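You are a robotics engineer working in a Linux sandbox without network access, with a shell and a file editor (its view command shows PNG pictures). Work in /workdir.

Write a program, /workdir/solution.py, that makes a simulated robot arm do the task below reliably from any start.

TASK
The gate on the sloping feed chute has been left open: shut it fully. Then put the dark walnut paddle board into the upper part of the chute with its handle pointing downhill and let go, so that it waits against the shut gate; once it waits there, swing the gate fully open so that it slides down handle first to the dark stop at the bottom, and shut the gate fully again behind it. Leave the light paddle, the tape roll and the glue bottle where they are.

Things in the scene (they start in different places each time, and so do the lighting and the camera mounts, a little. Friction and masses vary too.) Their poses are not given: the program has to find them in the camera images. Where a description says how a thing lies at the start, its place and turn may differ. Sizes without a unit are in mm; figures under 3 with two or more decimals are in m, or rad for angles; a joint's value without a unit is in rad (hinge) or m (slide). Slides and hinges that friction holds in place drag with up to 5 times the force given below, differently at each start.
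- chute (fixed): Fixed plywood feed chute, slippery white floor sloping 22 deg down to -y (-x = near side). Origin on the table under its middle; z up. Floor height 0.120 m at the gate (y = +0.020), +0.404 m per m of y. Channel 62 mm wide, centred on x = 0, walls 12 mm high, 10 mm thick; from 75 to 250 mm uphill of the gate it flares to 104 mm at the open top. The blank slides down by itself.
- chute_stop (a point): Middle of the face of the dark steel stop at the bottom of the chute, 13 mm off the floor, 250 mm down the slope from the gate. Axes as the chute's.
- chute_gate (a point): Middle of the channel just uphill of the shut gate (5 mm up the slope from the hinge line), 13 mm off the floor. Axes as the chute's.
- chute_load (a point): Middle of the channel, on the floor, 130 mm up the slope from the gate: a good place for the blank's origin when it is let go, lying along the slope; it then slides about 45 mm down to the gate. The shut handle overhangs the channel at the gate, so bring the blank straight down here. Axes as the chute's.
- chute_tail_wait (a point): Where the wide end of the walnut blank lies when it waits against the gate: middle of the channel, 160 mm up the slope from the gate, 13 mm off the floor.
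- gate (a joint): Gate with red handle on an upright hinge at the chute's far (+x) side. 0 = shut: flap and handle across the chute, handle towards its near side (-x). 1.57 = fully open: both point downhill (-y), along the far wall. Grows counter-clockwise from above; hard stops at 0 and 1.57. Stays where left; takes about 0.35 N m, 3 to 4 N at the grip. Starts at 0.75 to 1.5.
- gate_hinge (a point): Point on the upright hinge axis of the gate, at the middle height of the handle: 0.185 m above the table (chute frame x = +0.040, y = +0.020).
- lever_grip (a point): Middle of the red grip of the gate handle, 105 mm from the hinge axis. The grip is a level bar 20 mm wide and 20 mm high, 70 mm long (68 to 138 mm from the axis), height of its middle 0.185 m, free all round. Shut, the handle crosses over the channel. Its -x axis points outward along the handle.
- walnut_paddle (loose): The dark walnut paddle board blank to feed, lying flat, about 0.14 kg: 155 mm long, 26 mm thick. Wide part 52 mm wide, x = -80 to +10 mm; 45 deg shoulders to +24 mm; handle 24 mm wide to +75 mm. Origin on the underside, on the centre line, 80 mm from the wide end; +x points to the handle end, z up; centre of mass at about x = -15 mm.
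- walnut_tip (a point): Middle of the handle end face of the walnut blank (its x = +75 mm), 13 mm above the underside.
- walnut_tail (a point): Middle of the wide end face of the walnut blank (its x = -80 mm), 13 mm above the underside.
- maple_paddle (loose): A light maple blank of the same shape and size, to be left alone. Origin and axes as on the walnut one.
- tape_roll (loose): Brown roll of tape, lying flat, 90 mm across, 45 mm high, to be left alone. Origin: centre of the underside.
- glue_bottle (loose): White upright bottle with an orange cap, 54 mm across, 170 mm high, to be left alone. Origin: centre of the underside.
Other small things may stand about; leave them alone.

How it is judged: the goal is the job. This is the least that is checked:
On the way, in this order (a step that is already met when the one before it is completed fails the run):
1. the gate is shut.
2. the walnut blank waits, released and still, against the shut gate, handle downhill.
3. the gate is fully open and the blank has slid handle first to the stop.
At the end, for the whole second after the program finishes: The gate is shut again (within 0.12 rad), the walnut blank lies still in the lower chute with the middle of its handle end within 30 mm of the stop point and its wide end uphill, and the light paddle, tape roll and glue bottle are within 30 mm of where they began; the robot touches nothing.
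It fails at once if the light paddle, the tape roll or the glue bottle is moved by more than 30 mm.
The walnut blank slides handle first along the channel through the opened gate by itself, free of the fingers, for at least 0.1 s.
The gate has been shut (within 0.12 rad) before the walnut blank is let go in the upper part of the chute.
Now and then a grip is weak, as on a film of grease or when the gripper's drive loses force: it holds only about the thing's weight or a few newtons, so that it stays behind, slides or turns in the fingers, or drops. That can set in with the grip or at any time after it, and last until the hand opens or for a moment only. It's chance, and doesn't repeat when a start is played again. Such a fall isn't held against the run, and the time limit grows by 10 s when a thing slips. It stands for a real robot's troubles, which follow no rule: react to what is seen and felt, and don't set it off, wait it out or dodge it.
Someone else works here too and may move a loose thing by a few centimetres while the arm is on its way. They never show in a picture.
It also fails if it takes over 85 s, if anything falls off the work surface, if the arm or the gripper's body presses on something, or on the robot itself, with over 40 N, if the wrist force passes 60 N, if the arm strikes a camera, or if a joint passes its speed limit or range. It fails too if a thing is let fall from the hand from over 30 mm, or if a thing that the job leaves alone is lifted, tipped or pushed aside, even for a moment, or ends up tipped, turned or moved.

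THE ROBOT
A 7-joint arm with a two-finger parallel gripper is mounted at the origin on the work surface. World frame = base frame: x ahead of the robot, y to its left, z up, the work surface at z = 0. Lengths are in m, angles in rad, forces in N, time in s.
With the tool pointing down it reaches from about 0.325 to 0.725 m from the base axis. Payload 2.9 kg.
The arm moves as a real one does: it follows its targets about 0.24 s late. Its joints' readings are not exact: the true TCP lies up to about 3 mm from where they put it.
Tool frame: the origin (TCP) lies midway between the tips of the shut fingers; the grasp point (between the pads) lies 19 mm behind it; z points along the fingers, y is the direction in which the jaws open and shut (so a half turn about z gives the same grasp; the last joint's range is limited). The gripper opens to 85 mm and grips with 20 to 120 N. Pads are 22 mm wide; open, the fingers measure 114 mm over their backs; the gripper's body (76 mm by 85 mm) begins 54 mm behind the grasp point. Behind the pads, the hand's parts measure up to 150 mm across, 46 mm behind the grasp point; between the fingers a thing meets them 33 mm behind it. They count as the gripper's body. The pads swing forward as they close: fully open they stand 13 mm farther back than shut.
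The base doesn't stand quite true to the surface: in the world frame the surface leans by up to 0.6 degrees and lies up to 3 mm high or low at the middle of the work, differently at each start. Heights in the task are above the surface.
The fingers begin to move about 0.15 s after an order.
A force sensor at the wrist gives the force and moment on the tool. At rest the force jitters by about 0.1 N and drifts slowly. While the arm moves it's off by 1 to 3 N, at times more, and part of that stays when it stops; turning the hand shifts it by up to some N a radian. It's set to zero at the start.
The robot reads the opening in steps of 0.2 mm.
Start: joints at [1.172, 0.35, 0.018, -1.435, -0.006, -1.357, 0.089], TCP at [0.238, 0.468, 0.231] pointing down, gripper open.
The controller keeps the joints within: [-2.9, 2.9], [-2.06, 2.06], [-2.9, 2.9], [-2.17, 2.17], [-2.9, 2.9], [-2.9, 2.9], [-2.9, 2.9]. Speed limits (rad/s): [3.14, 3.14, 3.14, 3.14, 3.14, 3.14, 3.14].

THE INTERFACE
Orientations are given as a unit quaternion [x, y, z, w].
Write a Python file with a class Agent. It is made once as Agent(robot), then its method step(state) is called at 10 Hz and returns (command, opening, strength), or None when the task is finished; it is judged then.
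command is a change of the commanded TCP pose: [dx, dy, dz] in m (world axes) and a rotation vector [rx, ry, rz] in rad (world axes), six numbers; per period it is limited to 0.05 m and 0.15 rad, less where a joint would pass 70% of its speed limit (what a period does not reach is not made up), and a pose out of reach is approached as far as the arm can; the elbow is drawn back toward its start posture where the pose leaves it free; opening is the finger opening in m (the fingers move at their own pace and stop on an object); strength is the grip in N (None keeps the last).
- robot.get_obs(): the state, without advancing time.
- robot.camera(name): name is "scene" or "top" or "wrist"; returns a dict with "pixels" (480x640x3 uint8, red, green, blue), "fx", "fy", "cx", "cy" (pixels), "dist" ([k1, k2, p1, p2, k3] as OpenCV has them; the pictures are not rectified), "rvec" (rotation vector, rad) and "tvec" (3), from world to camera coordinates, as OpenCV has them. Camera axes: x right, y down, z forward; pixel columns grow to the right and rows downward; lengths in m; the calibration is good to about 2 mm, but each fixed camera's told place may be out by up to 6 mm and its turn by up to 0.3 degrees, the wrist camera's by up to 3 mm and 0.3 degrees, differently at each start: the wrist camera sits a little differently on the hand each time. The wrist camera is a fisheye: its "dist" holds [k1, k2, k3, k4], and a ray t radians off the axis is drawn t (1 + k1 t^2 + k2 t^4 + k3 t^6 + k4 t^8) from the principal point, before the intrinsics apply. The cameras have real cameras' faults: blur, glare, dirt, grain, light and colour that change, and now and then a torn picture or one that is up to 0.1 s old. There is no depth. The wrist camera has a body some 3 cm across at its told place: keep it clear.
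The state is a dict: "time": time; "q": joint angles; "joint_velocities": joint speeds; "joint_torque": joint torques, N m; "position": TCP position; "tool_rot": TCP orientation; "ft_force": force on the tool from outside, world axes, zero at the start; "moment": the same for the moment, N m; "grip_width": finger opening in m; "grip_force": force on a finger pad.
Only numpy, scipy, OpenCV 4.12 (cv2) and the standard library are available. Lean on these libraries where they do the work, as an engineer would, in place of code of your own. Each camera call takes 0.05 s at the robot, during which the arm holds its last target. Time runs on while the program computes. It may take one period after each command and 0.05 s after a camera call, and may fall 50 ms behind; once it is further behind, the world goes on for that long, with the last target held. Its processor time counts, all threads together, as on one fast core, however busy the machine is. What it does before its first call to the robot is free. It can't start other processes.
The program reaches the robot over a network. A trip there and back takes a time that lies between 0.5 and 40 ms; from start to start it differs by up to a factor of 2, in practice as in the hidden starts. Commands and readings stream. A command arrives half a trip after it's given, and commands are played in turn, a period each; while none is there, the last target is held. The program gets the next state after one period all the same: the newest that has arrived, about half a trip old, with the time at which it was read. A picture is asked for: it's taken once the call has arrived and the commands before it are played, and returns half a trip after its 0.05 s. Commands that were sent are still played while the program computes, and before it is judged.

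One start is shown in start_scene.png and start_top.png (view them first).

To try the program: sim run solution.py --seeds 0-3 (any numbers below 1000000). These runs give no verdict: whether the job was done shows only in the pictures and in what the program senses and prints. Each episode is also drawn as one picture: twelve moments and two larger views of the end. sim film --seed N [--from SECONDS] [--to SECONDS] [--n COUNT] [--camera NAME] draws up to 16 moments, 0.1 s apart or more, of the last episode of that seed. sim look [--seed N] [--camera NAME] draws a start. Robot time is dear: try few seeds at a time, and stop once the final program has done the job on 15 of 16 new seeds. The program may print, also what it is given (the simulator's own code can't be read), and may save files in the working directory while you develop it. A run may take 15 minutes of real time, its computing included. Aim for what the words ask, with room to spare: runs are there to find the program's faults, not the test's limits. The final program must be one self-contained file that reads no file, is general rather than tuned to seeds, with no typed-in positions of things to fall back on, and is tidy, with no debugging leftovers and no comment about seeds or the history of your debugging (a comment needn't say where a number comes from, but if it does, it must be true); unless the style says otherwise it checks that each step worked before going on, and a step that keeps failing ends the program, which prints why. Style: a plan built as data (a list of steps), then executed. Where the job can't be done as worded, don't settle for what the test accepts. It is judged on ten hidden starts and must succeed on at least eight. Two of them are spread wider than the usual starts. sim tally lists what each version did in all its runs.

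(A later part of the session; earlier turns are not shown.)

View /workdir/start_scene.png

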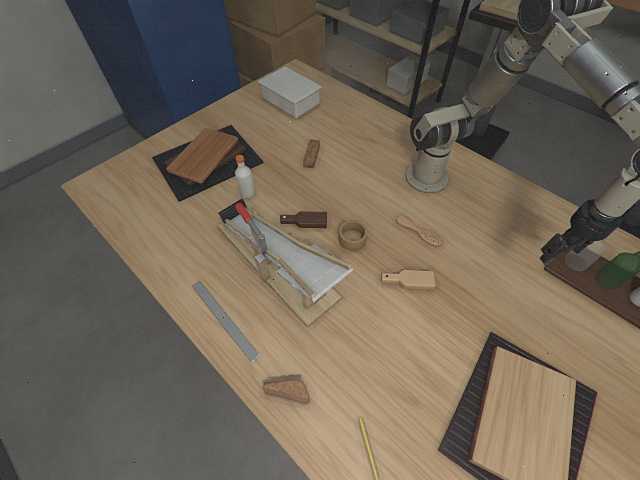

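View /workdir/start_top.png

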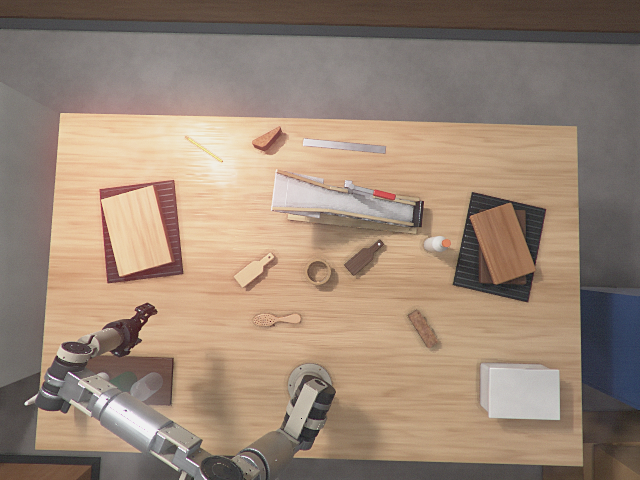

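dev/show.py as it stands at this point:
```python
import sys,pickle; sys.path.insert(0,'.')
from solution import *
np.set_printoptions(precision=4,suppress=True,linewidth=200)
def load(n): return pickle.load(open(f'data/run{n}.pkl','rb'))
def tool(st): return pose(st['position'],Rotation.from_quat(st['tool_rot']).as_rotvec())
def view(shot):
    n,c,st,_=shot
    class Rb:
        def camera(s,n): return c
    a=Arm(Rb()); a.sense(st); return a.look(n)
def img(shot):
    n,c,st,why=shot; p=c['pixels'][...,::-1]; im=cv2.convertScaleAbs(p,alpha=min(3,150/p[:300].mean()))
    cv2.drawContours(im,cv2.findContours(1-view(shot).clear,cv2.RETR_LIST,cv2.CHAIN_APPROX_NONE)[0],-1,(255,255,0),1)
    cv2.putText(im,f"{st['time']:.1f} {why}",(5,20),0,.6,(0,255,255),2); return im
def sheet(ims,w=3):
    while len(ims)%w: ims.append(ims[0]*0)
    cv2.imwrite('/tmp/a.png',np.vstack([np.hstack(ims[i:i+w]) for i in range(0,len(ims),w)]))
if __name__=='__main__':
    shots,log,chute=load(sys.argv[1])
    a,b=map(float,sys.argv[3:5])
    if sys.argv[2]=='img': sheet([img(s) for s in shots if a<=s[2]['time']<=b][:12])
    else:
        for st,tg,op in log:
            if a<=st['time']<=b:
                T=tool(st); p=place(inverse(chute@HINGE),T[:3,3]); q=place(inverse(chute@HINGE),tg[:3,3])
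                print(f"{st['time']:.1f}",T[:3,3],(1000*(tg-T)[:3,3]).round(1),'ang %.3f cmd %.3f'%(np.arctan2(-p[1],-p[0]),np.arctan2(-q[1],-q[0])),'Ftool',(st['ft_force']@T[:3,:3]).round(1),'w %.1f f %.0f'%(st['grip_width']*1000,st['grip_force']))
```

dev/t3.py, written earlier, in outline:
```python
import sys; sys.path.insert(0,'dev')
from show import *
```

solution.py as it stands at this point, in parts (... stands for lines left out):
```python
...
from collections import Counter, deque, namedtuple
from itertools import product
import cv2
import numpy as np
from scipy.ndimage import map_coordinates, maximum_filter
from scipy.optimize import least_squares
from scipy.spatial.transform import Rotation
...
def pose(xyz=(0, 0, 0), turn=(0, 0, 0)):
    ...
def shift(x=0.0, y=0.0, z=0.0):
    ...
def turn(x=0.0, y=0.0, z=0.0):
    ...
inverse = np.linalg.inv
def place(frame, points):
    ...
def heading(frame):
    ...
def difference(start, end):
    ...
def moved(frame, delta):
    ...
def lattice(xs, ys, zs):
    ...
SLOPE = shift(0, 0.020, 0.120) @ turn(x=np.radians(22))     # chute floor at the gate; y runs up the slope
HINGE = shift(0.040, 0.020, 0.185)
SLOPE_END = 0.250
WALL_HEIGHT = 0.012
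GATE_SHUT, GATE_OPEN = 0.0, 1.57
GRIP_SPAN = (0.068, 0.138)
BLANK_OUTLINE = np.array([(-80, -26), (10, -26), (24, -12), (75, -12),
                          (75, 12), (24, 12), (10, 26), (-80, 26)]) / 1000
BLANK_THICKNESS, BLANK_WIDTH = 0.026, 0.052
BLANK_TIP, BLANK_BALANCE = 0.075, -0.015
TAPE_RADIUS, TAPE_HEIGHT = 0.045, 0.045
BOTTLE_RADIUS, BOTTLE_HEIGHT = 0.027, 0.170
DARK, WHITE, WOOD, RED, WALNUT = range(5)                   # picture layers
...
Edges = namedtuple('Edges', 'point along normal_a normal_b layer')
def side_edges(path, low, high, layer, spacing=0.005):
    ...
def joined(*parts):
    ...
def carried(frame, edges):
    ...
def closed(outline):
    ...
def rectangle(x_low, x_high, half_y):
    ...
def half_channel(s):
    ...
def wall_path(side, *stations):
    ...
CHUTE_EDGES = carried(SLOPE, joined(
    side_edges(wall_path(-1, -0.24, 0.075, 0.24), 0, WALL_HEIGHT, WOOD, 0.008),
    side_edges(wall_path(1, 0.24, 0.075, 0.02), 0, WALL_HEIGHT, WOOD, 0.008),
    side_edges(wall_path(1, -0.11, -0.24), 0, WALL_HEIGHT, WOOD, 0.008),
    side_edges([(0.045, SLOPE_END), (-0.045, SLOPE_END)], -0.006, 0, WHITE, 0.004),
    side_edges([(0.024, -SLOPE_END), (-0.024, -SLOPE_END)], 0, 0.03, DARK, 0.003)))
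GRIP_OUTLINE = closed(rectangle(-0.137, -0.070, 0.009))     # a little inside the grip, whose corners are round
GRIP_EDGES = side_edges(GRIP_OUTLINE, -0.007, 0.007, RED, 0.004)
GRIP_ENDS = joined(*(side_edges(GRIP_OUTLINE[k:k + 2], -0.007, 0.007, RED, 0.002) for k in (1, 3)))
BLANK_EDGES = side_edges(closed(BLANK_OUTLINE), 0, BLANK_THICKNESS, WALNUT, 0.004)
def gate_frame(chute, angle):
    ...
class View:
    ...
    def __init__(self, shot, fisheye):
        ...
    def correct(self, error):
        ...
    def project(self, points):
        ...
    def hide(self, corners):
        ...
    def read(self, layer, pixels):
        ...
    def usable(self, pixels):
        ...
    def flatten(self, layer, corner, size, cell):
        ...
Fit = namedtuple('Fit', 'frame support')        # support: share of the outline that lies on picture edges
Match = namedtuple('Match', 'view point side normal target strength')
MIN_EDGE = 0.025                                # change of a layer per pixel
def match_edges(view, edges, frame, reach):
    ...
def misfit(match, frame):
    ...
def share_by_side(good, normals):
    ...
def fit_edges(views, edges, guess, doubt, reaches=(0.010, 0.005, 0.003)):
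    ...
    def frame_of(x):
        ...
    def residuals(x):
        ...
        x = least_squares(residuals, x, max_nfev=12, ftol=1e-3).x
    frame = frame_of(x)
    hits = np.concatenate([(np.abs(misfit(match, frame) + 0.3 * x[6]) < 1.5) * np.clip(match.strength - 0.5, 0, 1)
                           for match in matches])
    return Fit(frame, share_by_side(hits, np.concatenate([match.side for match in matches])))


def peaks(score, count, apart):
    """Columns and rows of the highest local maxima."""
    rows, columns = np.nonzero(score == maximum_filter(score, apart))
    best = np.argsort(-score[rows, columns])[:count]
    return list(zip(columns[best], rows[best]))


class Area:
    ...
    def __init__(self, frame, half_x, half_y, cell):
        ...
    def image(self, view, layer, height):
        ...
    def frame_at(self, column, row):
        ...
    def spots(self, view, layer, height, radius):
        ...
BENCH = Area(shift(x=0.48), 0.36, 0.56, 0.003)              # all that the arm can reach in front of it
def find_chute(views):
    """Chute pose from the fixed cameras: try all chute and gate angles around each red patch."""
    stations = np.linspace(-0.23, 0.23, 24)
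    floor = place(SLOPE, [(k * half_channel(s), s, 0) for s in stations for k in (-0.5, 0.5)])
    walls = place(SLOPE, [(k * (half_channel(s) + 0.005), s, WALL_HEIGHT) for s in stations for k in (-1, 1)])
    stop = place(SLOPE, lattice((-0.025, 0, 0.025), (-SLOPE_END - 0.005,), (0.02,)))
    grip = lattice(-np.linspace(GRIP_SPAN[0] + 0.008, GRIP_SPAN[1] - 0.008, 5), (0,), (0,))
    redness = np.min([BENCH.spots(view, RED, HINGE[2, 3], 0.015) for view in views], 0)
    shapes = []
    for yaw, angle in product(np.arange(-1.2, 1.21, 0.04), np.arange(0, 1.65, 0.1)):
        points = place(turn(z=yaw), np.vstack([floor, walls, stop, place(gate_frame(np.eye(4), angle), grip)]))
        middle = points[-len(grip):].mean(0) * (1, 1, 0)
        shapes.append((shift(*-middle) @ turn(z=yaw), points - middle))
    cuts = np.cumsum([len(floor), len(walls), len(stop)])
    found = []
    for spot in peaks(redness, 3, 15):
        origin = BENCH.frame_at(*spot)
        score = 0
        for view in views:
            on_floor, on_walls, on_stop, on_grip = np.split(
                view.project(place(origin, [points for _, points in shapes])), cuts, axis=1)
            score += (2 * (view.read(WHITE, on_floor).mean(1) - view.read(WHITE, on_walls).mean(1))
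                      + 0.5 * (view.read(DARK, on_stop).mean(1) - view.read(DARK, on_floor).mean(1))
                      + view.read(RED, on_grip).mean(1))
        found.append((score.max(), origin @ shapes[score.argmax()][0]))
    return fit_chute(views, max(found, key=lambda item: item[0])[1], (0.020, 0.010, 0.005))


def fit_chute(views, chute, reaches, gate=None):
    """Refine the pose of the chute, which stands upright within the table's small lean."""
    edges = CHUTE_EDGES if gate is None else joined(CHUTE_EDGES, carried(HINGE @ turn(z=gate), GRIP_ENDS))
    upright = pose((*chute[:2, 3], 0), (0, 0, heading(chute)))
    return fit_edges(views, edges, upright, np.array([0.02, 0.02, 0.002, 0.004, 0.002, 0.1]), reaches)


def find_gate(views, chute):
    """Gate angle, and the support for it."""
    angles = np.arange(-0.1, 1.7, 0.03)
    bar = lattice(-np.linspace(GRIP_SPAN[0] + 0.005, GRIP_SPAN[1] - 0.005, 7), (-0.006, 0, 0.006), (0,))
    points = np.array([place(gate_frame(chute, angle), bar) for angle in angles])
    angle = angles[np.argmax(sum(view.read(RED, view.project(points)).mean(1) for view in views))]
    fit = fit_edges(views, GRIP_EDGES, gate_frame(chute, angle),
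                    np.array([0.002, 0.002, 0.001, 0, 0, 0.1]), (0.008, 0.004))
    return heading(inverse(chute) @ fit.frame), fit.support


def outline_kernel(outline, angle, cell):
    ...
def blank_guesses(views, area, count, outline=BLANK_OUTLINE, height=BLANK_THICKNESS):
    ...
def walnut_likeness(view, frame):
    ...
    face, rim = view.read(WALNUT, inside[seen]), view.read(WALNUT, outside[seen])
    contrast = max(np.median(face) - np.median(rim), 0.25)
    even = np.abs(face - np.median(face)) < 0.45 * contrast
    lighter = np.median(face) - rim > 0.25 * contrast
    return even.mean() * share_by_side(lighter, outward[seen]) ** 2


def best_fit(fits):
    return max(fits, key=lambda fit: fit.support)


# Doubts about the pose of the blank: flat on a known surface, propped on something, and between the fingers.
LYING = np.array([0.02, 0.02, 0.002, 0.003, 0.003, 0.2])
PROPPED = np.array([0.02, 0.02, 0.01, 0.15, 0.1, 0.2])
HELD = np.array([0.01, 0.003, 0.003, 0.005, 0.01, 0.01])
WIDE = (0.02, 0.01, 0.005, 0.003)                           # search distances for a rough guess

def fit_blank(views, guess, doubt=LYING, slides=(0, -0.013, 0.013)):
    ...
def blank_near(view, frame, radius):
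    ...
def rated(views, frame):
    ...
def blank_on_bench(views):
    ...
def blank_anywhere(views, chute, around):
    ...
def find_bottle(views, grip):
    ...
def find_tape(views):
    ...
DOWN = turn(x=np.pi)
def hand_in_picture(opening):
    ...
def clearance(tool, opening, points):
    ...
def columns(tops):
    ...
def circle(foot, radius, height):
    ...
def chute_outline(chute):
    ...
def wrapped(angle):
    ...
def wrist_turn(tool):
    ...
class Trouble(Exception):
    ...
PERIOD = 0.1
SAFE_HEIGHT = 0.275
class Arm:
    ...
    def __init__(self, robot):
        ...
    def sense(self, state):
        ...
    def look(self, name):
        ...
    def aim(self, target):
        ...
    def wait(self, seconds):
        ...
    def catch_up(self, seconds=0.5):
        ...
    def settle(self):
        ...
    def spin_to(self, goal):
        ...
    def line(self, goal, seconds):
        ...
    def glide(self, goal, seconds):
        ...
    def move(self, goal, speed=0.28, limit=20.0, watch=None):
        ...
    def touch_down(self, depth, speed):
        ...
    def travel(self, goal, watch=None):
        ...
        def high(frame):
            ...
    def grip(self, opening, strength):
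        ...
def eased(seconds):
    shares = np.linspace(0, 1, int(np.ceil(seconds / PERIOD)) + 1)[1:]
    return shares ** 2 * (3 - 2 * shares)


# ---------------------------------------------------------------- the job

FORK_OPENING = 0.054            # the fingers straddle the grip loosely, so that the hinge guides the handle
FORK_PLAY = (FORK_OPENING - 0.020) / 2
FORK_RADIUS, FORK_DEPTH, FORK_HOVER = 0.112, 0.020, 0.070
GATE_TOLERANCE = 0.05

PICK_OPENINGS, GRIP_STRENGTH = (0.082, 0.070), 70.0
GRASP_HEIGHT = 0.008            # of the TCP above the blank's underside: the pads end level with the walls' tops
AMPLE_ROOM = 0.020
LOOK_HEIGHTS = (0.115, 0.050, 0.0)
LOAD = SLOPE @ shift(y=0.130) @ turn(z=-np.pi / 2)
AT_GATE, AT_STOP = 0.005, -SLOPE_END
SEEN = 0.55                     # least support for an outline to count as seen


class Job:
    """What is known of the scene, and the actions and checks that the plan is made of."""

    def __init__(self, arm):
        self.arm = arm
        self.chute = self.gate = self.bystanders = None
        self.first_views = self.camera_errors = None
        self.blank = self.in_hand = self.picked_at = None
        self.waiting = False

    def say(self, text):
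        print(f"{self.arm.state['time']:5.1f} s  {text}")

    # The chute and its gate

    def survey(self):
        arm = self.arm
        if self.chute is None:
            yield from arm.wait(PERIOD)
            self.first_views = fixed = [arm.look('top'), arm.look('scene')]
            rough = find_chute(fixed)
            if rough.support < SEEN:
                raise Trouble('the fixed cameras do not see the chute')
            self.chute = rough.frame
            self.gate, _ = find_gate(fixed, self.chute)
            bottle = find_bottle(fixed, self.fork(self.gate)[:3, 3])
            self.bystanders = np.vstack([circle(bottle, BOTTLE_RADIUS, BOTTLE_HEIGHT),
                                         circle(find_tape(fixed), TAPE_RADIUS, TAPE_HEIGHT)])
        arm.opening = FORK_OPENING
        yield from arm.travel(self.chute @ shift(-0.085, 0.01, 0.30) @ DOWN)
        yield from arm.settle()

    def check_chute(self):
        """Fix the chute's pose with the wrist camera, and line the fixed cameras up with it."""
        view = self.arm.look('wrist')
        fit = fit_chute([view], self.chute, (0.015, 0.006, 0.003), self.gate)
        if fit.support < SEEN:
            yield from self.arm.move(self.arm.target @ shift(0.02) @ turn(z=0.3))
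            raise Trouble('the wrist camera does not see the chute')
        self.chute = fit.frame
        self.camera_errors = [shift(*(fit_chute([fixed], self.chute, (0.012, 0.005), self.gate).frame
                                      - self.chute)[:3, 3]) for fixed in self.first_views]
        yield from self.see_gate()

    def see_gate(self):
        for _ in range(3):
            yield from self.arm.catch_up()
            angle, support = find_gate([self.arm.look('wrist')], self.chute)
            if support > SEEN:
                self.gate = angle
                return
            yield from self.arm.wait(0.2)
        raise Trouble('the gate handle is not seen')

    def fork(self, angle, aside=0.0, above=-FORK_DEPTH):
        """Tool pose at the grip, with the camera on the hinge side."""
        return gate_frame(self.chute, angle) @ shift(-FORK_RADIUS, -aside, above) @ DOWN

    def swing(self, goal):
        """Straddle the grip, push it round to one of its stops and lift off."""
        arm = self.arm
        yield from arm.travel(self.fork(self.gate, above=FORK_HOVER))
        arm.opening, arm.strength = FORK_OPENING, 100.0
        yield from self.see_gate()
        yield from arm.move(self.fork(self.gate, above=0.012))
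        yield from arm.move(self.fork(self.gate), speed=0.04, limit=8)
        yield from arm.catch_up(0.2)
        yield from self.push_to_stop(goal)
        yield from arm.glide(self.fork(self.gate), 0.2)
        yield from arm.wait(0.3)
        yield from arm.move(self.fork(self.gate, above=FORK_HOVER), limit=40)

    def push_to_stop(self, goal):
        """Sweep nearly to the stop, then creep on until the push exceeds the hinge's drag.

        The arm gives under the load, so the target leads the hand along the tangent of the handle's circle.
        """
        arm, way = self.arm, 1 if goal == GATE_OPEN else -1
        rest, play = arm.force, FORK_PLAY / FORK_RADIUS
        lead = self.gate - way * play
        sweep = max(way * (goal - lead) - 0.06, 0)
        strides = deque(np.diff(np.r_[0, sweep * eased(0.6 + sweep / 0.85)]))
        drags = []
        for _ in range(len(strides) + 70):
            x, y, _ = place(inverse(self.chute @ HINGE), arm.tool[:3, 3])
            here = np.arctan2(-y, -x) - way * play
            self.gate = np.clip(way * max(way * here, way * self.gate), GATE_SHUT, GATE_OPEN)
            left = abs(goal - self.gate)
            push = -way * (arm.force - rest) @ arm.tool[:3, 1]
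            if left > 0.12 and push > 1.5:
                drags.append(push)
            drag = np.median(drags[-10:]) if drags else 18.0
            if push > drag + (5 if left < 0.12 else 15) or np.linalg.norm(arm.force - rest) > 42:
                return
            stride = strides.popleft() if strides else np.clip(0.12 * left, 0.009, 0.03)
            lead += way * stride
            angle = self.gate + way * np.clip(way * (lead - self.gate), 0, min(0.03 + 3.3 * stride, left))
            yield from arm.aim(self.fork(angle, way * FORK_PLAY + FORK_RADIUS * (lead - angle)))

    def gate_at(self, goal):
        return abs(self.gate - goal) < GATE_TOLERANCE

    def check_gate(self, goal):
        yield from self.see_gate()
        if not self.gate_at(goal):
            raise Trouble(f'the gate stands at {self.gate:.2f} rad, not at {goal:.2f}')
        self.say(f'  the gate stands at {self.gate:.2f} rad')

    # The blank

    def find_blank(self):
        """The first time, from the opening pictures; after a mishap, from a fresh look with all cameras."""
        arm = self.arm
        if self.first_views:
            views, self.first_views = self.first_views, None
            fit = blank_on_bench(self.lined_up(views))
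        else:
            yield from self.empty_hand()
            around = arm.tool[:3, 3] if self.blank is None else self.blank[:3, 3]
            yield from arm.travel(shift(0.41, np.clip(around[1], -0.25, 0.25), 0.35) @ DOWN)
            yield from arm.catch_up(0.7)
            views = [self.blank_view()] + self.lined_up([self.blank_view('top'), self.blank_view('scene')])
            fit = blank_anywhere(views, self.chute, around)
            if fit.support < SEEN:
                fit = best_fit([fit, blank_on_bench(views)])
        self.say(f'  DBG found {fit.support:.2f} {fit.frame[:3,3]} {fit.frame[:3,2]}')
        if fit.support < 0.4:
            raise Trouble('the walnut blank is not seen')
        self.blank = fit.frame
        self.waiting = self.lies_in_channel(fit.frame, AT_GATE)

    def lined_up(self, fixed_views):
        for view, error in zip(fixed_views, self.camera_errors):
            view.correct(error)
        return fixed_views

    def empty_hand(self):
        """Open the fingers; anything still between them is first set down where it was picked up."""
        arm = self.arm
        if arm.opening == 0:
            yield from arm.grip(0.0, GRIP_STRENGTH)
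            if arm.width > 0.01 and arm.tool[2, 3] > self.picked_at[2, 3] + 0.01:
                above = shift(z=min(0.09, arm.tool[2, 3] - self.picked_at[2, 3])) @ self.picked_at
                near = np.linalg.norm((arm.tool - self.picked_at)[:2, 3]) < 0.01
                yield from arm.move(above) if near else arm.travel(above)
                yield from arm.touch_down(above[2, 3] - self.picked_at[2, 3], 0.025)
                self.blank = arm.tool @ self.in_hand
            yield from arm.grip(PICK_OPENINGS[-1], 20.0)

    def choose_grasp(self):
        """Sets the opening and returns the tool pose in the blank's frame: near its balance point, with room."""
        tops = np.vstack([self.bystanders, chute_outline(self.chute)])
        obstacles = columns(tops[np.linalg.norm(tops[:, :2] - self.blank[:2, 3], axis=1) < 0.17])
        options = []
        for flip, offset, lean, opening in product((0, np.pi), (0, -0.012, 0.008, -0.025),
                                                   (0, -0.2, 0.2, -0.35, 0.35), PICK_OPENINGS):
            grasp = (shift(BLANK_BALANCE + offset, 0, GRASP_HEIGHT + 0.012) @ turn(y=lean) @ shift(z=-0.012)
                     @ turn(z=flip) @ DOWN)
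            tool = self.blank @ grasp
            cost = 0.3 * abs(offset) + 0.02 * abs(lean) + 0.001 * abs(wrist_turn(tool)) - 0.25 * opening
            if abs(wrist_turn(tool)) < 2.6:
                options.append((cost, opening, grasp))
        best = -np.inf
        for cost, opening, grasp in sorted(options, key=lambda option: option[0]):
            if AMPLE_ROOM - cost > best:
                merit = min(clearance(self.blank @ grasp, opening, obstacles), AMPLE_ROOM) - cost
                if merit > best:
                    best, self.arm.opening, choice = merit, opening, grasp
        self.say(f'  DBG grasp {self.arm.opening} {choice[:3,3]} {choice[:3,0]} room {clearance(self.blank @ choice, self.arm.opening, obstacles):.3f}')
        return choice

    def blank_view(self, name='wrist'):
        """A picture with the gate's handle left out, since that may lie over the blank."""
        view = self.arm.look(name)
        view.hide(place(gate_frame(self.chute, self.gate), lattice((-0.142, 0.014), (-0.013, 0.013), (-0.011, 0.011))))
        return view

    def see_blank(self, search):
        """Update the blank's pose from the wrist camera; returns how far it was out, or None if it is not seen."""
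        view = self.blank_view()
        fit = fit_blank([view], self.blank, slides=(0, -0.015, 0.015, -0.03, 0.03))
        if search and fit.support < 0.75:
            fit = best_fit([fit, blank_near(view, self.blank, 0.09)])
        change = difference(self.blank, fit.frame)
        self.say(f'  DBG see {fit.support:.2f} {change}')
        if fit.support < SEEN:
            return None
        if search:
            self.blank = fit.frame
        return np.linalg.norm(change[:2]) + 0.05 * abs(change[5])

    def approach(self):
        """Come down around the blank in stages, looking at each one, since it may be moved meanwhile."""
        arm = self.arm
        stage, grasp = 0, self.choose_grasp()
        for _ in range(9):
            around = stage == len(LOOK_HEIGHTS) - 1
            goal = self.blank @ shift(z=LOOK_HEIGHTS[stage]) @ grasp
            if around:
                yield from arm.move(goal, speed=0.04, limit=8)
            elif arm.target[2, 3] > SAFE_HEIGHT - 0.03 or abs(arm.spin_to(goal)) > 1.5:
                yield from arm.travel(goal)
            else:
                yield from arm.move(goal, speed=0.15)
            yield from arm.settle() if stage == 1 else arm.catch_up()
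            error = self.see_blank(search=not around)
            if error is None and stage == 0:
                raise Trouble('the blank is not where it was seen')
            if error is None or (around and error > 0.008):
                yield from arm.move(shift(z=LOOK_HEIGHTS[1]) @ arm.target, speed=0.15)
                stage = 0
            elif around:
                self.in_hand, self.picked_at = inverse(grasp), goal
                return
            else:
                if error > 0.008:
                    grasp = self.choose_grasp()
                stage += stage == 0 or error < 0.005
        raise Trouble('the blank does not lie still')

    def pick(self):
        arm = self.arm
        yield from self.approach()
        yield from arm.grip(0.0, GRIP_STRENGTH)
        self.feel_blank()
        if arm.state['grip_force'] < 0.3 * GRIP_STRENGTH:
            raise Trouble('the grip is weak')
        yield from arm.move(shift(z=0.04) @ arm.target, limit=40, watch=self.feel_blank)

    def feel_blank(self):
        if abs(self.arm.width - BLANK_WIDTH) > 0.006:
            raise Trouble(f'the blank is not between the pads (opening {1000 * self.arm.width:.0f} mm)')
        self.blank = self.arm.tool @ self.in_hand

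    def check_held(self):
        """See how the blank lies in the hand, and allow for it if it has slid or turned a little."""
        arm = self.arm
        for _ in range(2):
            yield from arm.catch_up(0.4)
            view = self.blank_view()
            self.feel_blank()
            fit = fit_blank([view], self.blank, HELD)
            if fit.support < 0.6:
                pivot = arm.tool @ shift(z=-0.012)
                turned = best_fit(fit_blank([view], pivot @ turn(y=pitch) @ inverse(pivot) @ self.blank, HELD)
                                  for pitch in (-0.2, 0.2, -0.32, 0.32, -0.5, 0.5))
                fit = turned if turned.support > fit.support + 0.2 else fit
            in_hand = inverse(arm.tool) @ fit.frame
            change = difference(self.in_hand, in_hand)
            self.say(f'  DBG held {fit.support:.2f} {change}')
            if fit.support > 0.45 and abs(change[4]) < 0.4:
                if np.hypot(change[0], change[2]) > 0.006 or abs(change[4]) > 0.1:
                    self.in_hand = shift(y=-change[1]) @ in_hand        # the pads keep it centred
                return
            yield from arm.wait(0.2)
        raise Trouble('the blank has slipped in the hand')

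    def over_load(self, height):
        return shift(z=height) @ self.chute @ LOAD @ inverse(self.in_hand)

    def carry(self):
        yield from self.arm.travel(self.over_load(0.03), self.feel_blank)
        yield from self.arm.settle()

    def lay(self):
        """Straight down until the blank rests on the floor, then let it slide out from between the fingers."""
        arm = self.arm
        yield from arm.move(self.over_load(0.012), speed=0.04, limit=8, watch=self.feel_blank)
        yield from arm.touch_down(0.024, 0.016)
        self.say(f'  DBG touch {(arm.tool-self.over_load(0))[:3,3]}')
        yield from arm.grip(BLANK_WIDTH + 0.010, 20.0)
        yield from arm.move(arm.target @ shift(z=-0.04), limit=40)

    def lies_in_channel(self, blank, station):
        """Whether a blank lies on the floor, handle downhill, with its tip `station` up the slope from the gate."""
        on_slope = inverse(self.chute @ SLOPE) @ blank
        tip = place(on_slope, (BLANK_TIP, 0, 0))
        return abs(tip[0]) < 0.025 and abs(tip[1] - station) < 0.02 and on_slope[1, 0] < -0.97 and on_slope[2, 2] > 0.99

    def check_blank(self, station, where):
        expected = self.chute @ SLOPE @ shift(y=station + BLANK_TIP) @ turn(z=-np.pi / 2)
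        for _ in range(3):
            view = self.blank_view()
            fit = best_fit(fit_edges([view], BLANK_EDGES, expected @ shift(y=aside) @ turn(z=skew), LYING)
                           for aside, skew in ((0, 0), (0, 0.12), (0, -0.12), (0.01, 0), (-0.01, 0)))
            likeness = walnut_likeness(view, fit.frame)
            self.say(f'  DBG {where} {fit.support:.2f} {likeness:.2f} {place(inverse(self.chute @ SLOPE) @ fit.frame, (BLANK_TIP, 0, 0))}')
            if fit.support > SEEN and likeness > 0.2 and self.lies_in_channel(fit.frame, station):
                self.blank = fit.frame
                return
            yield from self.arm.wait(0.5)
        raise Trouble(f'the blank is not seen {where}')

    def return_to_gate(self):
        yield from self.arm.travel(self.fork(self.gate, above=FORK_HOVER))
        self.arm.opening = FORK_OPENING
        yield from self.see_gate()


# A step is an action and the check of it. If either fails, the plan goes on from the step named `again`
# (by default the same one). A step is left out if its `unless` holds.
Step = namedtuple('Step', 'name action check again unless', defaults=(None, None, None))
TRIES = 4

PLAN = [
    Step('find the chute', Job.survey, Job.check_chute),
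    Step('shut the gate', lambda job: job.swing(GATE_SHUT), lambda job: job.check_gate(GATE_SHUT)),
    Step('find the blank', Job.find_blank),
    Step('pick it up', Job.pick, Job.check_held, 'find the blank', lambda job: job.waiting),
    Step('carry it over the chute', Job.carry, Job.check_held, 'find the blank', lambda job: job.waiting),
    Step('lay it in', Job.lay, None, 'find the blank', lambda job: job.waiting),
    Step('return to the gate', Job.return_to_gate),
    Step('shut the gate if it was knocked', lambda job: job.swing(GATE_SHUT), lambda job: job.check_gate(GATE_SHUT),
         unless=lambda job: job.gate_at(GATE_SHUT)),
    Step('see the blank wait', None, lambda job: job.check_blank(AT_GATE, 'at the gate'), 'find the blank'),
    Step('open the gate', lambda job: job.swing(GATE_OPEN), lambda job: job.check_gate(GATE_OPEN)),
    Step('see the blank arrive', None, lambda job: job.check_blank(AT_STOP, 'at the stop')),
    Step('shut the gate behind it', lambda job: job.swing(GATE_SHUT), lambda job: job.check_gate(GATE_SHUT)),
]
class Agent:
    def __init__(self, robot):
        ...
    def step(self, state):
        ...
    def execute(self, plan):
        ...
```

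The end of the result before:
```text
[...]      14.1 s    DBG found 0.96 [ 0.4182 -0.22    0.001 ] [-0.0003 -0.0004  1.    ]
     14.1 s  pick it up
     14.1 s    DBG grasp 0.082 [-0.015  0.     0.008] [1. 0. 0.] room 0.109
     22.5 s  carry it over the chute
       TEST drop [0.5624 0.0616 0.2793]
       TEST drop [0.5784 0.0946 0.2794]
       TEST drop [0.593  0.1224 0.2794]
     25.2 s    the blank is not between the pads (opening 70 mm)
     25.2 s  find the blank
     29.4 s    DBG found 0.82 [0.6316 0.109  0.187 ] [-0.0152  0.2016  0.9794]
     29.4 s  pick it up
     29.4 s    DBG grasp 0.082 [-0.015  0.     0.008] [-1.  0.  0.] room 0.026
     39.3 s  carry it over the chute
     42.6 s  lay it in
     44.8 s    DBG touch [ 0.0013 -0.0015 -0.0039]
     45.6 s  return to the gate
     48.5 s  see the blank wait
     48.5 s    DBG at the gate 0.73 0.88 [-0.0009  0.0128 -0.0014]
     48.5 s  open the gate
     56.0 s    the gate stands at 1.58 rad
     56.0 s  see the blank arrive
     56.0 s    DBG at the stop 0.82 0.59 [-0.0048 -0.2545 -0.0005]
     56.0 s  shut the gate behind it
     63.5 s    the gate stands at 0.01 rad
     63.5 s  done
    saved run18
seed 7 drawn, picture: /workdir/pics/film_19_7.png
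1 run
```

```bash
cd /workdir; python3 dev/show.py 16 log 9.5 13.2; python3 dev/show.py 18 img 25 37; cp /tmp/a.png /tmp/b.png; cat > dev/t9.py <<'E'
import sys,time; sys.path.insert(0,'dev')
from t3 import *
shots,log,chute=load(16); ims=[]
for s in shots[2:7]:
    v=view(s); a=find_gate([v],chute); f=fit_chute([v],chute,(.008,.004,.003),a[0]); print(s[2]['time'],a,difference(chute,f.frame),f.support,find_gate([v],f.frame))
    im=cv2.resize(img(s),None,fx=2,fy=2); draw(im,v,CHUTE_EDGES,chute,2,(0,160,0)); draw(im,v,GRIP_EDGES,gate_frame(chute,a[0]),2,(255,0,0)); ims.append(im[100:700,100:1100])
sheet([ims[0],ims[3]],1)
E
python3 dev/t9.py
```

View /tmp/a.png

View /tmp/b.png

```text
9.6 [0.5852 0.0031 0.1654] [-17.   31.9   0.1] ang 0.557 cmd 0.234 Ftool [4.8 6.2 3.6] w 53.9 f 3
9.7 [0.5804 0.0116 0.1657] [-14.3  31.9  -0.2] ang 0.469 cmd 0.157 Ftool [4.2 6.4 3.5] w 53.9 f 3
9.8 [0.5764 0.0201 0.1659] [-11.6  31.1  -0.5] ang 0.384 cmd 0.089 Ftool [5.  5.8 2.5] w 53.9 f 3
9.8 [0.5733 0.0273 0.1663] [-9.4 30.6 -0.9] ang 0.312 cmd 0.029 Ftool [4.  5.5 2.5] w 53.9 f 3
9.9 [0.5711 0.034  0.1665] [-7.8 29.5 -1.2] ang 0.249 cmd -0.019 Ftool [4.2 6.1 2.6] w 53.9 f 3
10.1 [0.5694 0.0417 0.1665] [-6.1 26.  -1.3] ang 0.178 cmd -0.056 Ftool [3.8 5.1 2.9] w 53.9 f 3
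10.2 [0.5682 0.0483 0.1665] [-5.  22.  -1.3] ang 0.117 cmd -0.079 Ftool [4.9 5.1 2.6] w 53.9 f 3
10.2 [0.5674 0.054  0.1665] [-4.4 17.3 -1.3] ang 0.066 cmd -0.087 Ftool [5.7 4.6 2.6] w 53.9 f 3
10.3 [0.567  0.0584 0.1666] [-2.2 15.5 -1.3] ang 0.027 cmd -0.111 Ftool [5.1 4.8 2.8] w 53.9 f 3
10.4 [0.5667 0.0609 0.1666] [-1.8 15.1 -1.4] ang 0.003 cmd -0.129 Ftool [4.8 5.  1.4] w 53.9 f 3
10.6 [0.5664 0.0621 0.1668] [-1.5 15.9 -1.6] ang -0.007 cmd -0.146 Ftool [4.5 4.8 1.3] w 53.9 f 3
10.7 [0.5661 0.0625 0.1671] [-1.3 17.3 -1.9] ang -0.011 cmd -0.163 Ftool [4.8 4.9 1.8] w 53.9 f 3
10.8 [0.5659 0.064  0.1672] [-1.  17.5 -2. ] ang -0.024 cmd -0.178 Ftool [4.9 4.7 1.3] w 53.9 f 2
10.8 [0.566  0.0661 0.1673] [-0.9 17.  -2.1] ang -0.043 cmd -0.191 Ftool [4.7 3.8 1.8] w 53.9 f 2
10.9 [0.5661 0.0679 0.1673] [-0.8 16.4 -2.1] ang -0.059 cmd -0.202 Ftool [4.5 4.  1.2] w 53.9 f 2
11.1 [0.5662 0.0695 0.1673] [-0.7 15.9 -2.2] ang -0.073 cmd -0.211 Ftool [3.8 3.7 0.9] w 53.9 f 2
11.2 [0.5664 0.0697 0.1674] [-0.9 16.7 -2.2] ang -0.075 cmd -0.220 Ftool [5.2 6.6 3.2] w 53.9 f 4
11.2 [0.5667 0.0697 0.1674] [-1.2 17.8 -2.2] ang -0.075 cmd -0.229 Ftool [5.8 8.6 5. ] w 53.9 f 5
11.3 [0.5669 0.0697 0.1674] [-0.8  0.4 -2.1] ang -0.075 cmd -0.078 Ftool [ 6.1 10.8  6.3] w 53.9 f 6
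11.4 [0.5669 0.0696 0.1673] [ -0.2 -16.9  -1.9] ang -0.075 cmd 0.077 Ftool [ 6.4 12.5  6.8] w 53.9 f 7
11.6 [0.5668 0.0695 0.1672] [ -0.  -16.8  -1.8] ang -0.073 cmd 0.077 Ftool [ 1.7  3.5 -1. ] w 53.9 f 2
11.7 [0.5658 0.0698 0.166 ] [  0.9 -17.1  -0.6] ang -0.076 cmd 0.077 Ftool [ 0.5  1.2 -1.7] w 53.9 f 1
11.8 [0.5664 0.0646 0.1659] [  0.4 -11.8  -0.5] ang -0.029 cmd 0.077 Ftool [ 0.6 -1.3  0.3] w 53.9 f 0
11.8 [0.5667 0.0582 0.1657] [ 0.1 -5.4  4.7] ang 0.028 cmd 0.077 Ftool [-0.1 -0.2 -0.3] w 53.9 f 0
11.9 [0.5669 0.0547 0.1658] [-0.1 -1.8 17.4] ang 0.060 cmd 0.077 Ftool [-0.  -0.6 -0.3] w 53.9 f 0
12.1 [0.5667 0.0535 0.1668] [ 0.1 -0.6 34. ] ang 0.069 cmd 0.077 Ftool [ 0.2 -0.4  0.1] w 53.9 f 0
12.2 [0.5638 0.0524 0.1701] [ 3.   0.7 49.9] ang 0.077 cmd 0.077 Ftool [-1.1 -0.6  0.7] w 53.9 f 0
12.2 [0.5648 0.0523 0.181 ] [ 2.   0.9 56.6] ang 0.080 cmd 0.077 Ftool [ 0.5 -1.6  0.8] w 53.9 f 0
12.3 [0.5658 0.0524 0.196 ] [ 1.   0.9 54.4] ang 0.080 cmd 0.077 Ftool [ 1.  -0.4 -0.6] w 53.9 f 0
12.4 [0.5661 0.0526 0.2124] [ 0.7  0.8 43. ] ang 0.081 cmd 0.077 Ftool [ 0.1 -0.4  0. ] w 53.9 f 0
12.6 [0.5663 0.0527 0.2282] [ 0.5  0.7 27.2] ang 0.081 cmd 0.077 Ftool [ 0.5 -0.3  0. ] w 53.9 f 0
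12.7 [0.5664 0.0527 0.2407] [ 0.4  0.7 14.7] ang 0.081 cmd 0.077 Ftool [ 0.7 -0.9 -0.6] w 53.9 f 0
12.8 [0.5665 0.0527 0.2484] [0.2 0.6 7. ] ang 0.082 cmd 0.077 Ftool [-0.6 -0.8 -0.6] w 53.9 f 0
12.8 [0.5666 0.0528 0.2522] [0.2 0.6 3.2] ang 0.082 cmd 0.077 Ftool [ 0.  -0.7 -0.1] w 53.9 f 0
12.9 [0.5666 0.0527 0.254 ] [0.1 0.6 1.4] ang 0.082 cmd 0.077 Ftool [-0.1 -0.5 -0.1] w 53.9 f 0
13.1 [0.5667 0.0527 0.2549] [-0.   2.   0.5] ang 0.082 cmd 0.064 Ftool [-0.  -0.7 -0.2] w 53.9 f 0
4.3667 (np.float64(1.2652363779988764), 1.0) [ 0.0001 -0.      0.0001 -0.0003  0.0001  0.0006] 0.6873499197522369 (np.float64(1.264397282629397), 1.0)
4.3667 (np.float64(1.2650526266258342), 1.0) [ 0.0001 -0.      0.0001 -0.0005  0.0001  0.0001] 0.6829307916947478 (np.float64(1.2646889129231484), 1.0)
6.4917 (np.float64(1.2623631025456927), 0.949748743718593) [ 0.0006  0.0002  0.0023  0.0009  0.0003 -0.0011] 0.6953214888318252 (np.float64(1.2610375153746964), 0.8643216080402012)
13.05 (np.float64(0.05173684593493716), 0.9364277521988259) [ 0.0074 -0.002   0.0009  0.0102  0.0002  0.0438] 0.8599354783646014 (np.float64(0.004039922288969659), 0.9360552080185336)
13.8083 (np.float64(0.05284439886402147), 0.9178023768623854) [ 0.0073 -0.0019  0.0011  0.0101  0.0003  0.0433] 0.8697752490008503 (np.float64(0.004624966484112079), 0.9326773996909481)
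```

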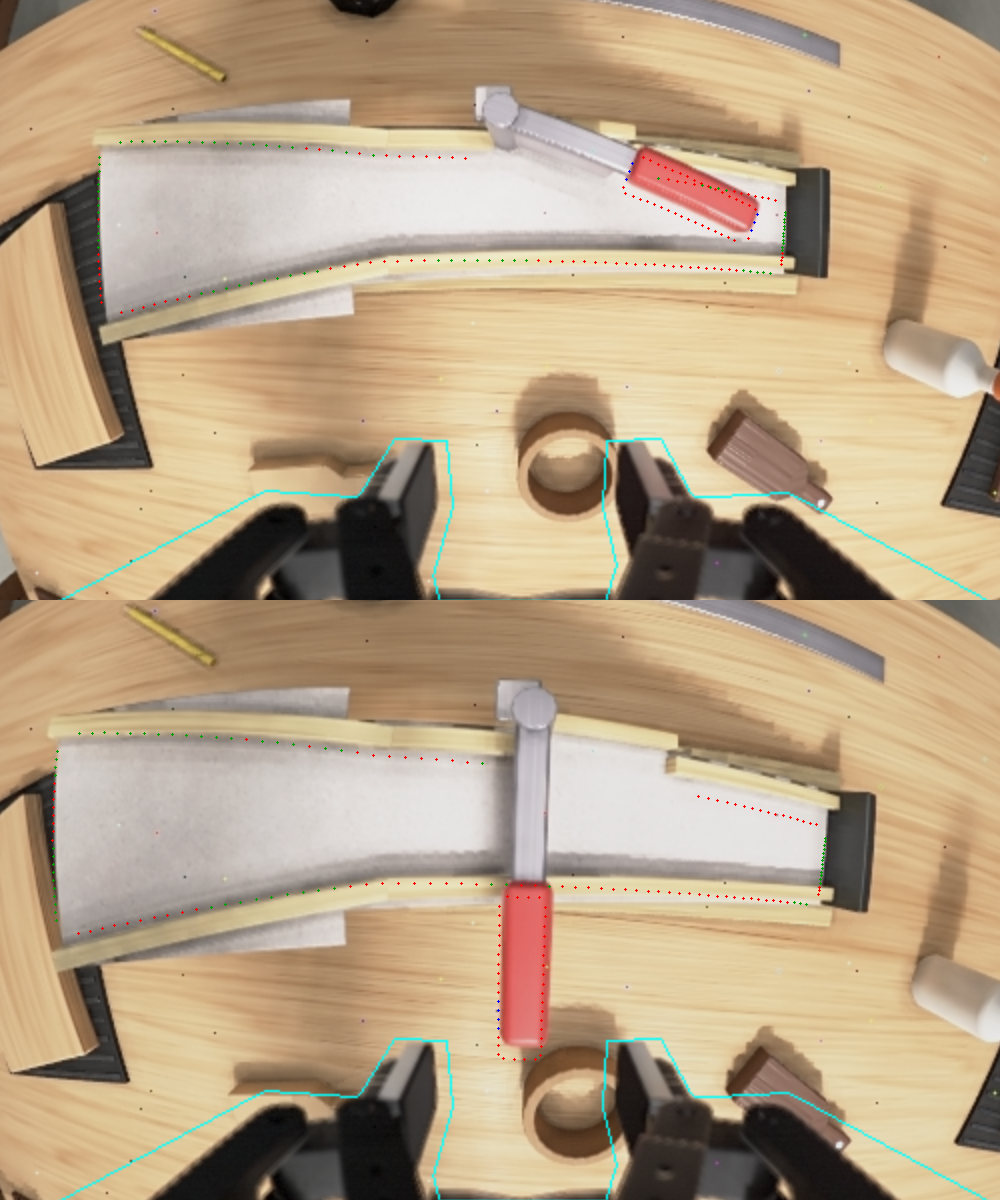

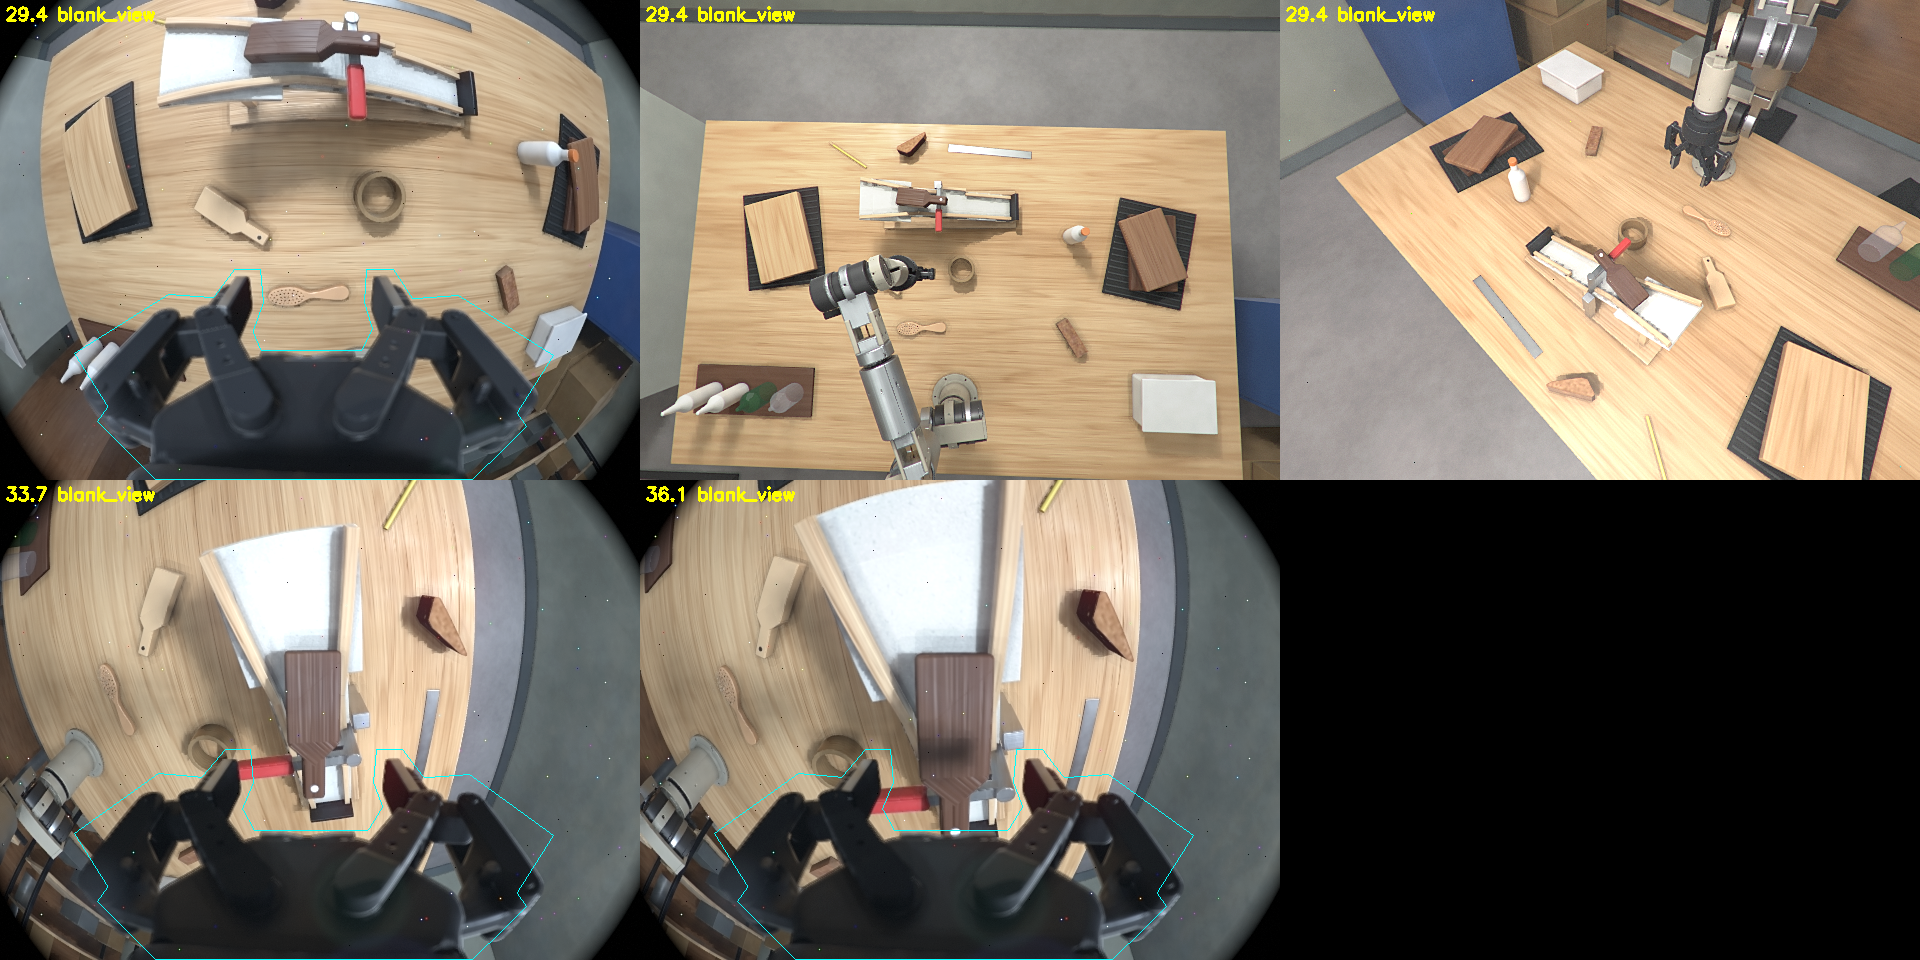

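```bash
cd /workdir; python3 - <<'E'
def rep(a,b):
    global s
    assert s.count(a)==1,a
    s=s.replace(a,b)
s=open('dev/p1.py').read()
a=s.index("def fit_chute"); b=s.index("def find_gate")
s=s[:a]+'''def fit_chute(views, chute, gate=None):
    """Refine the pose of the chute, which stands upright within the table's small lean.

    Its base plate has edges that run beside the walls, so the fit starts from several places.
    """
    edges = CHUTE_EDGES if gate is None else joined(CHUTE_EDGES, carried(HINGE @ turn(z=gate), GRIP_ENDS))
    upright = pose((*chute[:2, 3], 0), (0, 0, heading(chute)))
    doubt = np.array([0.02, 0.02, 0.002, 0.004, 0.002, 0.1])
    return best_fit(fit_edges(views, edges, upright @ shift(x) @ turn(z=yaw), doubt, (0.012, 0.006, 0.003))
                    for x, yaw in product((0, -0.012, 0.012), (0, -0.05, 0.05)))


'''+s[b:]
rep("[1], (0.020, 0.010, 0.005))","[1])")
rep('''def peaks(''','''def best_fit(fits):
    return max(fits, key=lambda fit: fit.support)


def peaks(''')
open('dev/p1.py','w').write(s)
s=open('dev/p2.py').read()
rep('''def best_fit(fits):
    return max(fits, key=lambda fit: fit.support)


''','')
a=s.index("    def check_chute"); b=s.index("    def see_gate")
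s=s[:a]+'''    def check_chute(self):
        fit = fit_chute([self.arm.look('wrist')], self.chute, self.gate)
        self.say(f'  DBG chute {fit.support:.2f} {difference(self.chute, fit.frame)}')
        if fit.support < SEEN:
            raise Trouble('the wrist camera does not see the chute')
        self.chute, self.chute_support = fit
        yield from self.see_gate()

    def check_first_shutting(self):
        """With the gate shut, the hand is close over an open view of the channel: fit the chute again."""
        yield from self.arm.catch_up()
        fit = fit_chute([self.arm.look('wrist')], self.chute, GATE_SHUT)
        self.say(f'  DBG chute {fit.support:.2f} {difference(self.chute, fit.frame)}')
        if fit.support > self.chute_support - 0.05:
            self.chute, self.chute_support = fit
        yield from self.check_gate(GATE_SHUT)

'''+s[b:]
rep("self.chute = self.gate = self.bystanders = None","self.chute = self.chute_support = self.gate = self.bystanders = None")
rep('''            views, self.first_views = self.first_views, None
''','''            views, self.first_views = self.first_views, None
            self.camera_errors = [shift(*(fit_chute([view], self.chute).frame - self.chute)[:3, 3]) for view in views]
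''')
rep("Step('shut the gate', lambda job: job.swing(GATE_SHUT), lambda job: job.check_gate(GATE_SHUT))","Step('shut the gate', lambda job: job.swing(GATE_SHUT), Job.check_first_shutting)")
open('dev/p2.py','w').write(s)
E
cat dev/p1.py dev/p2.py > solution.py
cat > dev/t10.py <<'E'
import sys,time; sys.path.insert(0,'dev')
from t3 import *
for n in range(9,19):
    shots,log,chute=load(n); V=[view(s) for s in shots[:8]]
    t=time.time(); r=find_chute(V[:2]); t1=time.time(); a=find_gate(V[:2],r.frame)
    f=fit_chute([V[2]],r.frame,a[0]); t2=time.time()
    k=[i for i,s in enumerate(shots) if s[2]['time']>11][0]; g=fit_chute([V[k]],f.frame,0)
    print(n,'%.2f %.2f %.2f'%(r.support,f.support,g.support),difference(r.frame,f.frame)[[0,1,2,5]],difference(f.frame,g.frame),np.array(find_gate([V[k]],g.frame)),'%.2f %.2f'%(t1-t,t2-t1),[(fit_chute([v],g.frame).frame-g.frame)[:3,3].round(3) for v in V[:2]])
E
OMP_NUM_THREADS=1 python3 dev/t10.py
```

```text
9 0.95 0.84 0.75 [ 0.0015  0.0016 -0.0105 -0.0138] [-0.0012  0.0016 -0.0003 -0.0136  0.002   0.0094] [0.016  0.8591] 0.51 0.15 [array([ 0.006, -0.004, -0.002]), array([-0.007, -0.006, -0.003])]
10 0.98 0.96 0.99 [-0.0081 -0.0002 -0.0058 -0.0081] [-0.0002  0.0001 -0.0005  0.0002  0.     -0.0014] [0.0103 0.9824] 0.48 0.13 [array([ 0.01 , -0.001,  0.001]), array([ 0.001,  0.004, -0.002])]
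11 0.92 0.96 0.90 [0.0008 0.0018 0.0081 0.0001] [-0.0012  0.0045  0.0081  0.0037  0.0015  0.0002] [0.0124 0.7638] 0.46 0.14 [array([-0.002, -0.001, -0.008]), array([ 0.005, -0.006, -0.009])]
12 0.99 0.91 0.99 [-0.0018  0.0063  0.0068 -0.0053] [ 0.0007 -0.0018 -0.0038 -0.0018  0.0004  0.0046] [-0.0009  1.    ] 0.42 0.15 [array([ 0.001, -0.008, -0.   ]), array([ 0.001, -0.003, -0.001])]
13 0.87 0.90 0.99 [-0.0032 -0.0017 -0.0086  0.0017] [-0.0006  0.0003 -0.0001  0.0002  0.0003 -0.0014] [0.0026 0.9648] 0.48 0.14 [array([0.006, 0.   , 0.001]), array([-0.003,  0.005,  0.   ])]
14 1.00 0.96 0.97 [0.0039 0.0076 0.0023 0.0003] [-0.0005 -0.0007  0.      0.0044  0.0013  0.0018] [-0.0013  1.    ] 0.43 0.14 [array([-0.004, -0.006, -0.002]), array([-0.002, -0.006, -0.   ])]
15 0.98 0.96 0.95 [ 0.0027  0.002   0.0017 -0.0037] [-0.0004  0.0005  0.      0.0012 -0.0012 -0.0001] [-0.0011  0.8995] 0.41 0.13 [array([-0.004, -0.002,  0.002]), array([-0.   , -0.002,  0.003])]
16 0.98 0.93 0.93 [ 0.0052  0.0036 -0.0031  0.0041] [-0.0007  0.0006  0.0015  0.0014  0.0002 -0.001 ] [0.0038 0.935 ] 0.44 0.13 [array([-0.004, -0.005, -0.001]), array([-0.006, -0.003,  0.   ])]
17 1.00 0.96 0.98 [-0.0005  0.0038  0.0084 -0.007 ] [-0.0002  0.0002  0.0002 -0.0006  0.0007 -0.0004] [0.0005 0.9373] 0.42 0.13 [array([-0.002, -0.005, -0.002]), array([ 0.004, -0.001, -0.003])]
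18 0.98 0.97 0.98 [ 0.0019  0.0047 -0.0009 -0.0035] [-0.0001  0.0006 -0.0006 -0.0022  0.0014  0.0008] [0.0062 1.    ] 0.44 0.13 [array([ 0.   , -0.007, -0.003]), array([-0.005, -0.004, -0.004])]
```

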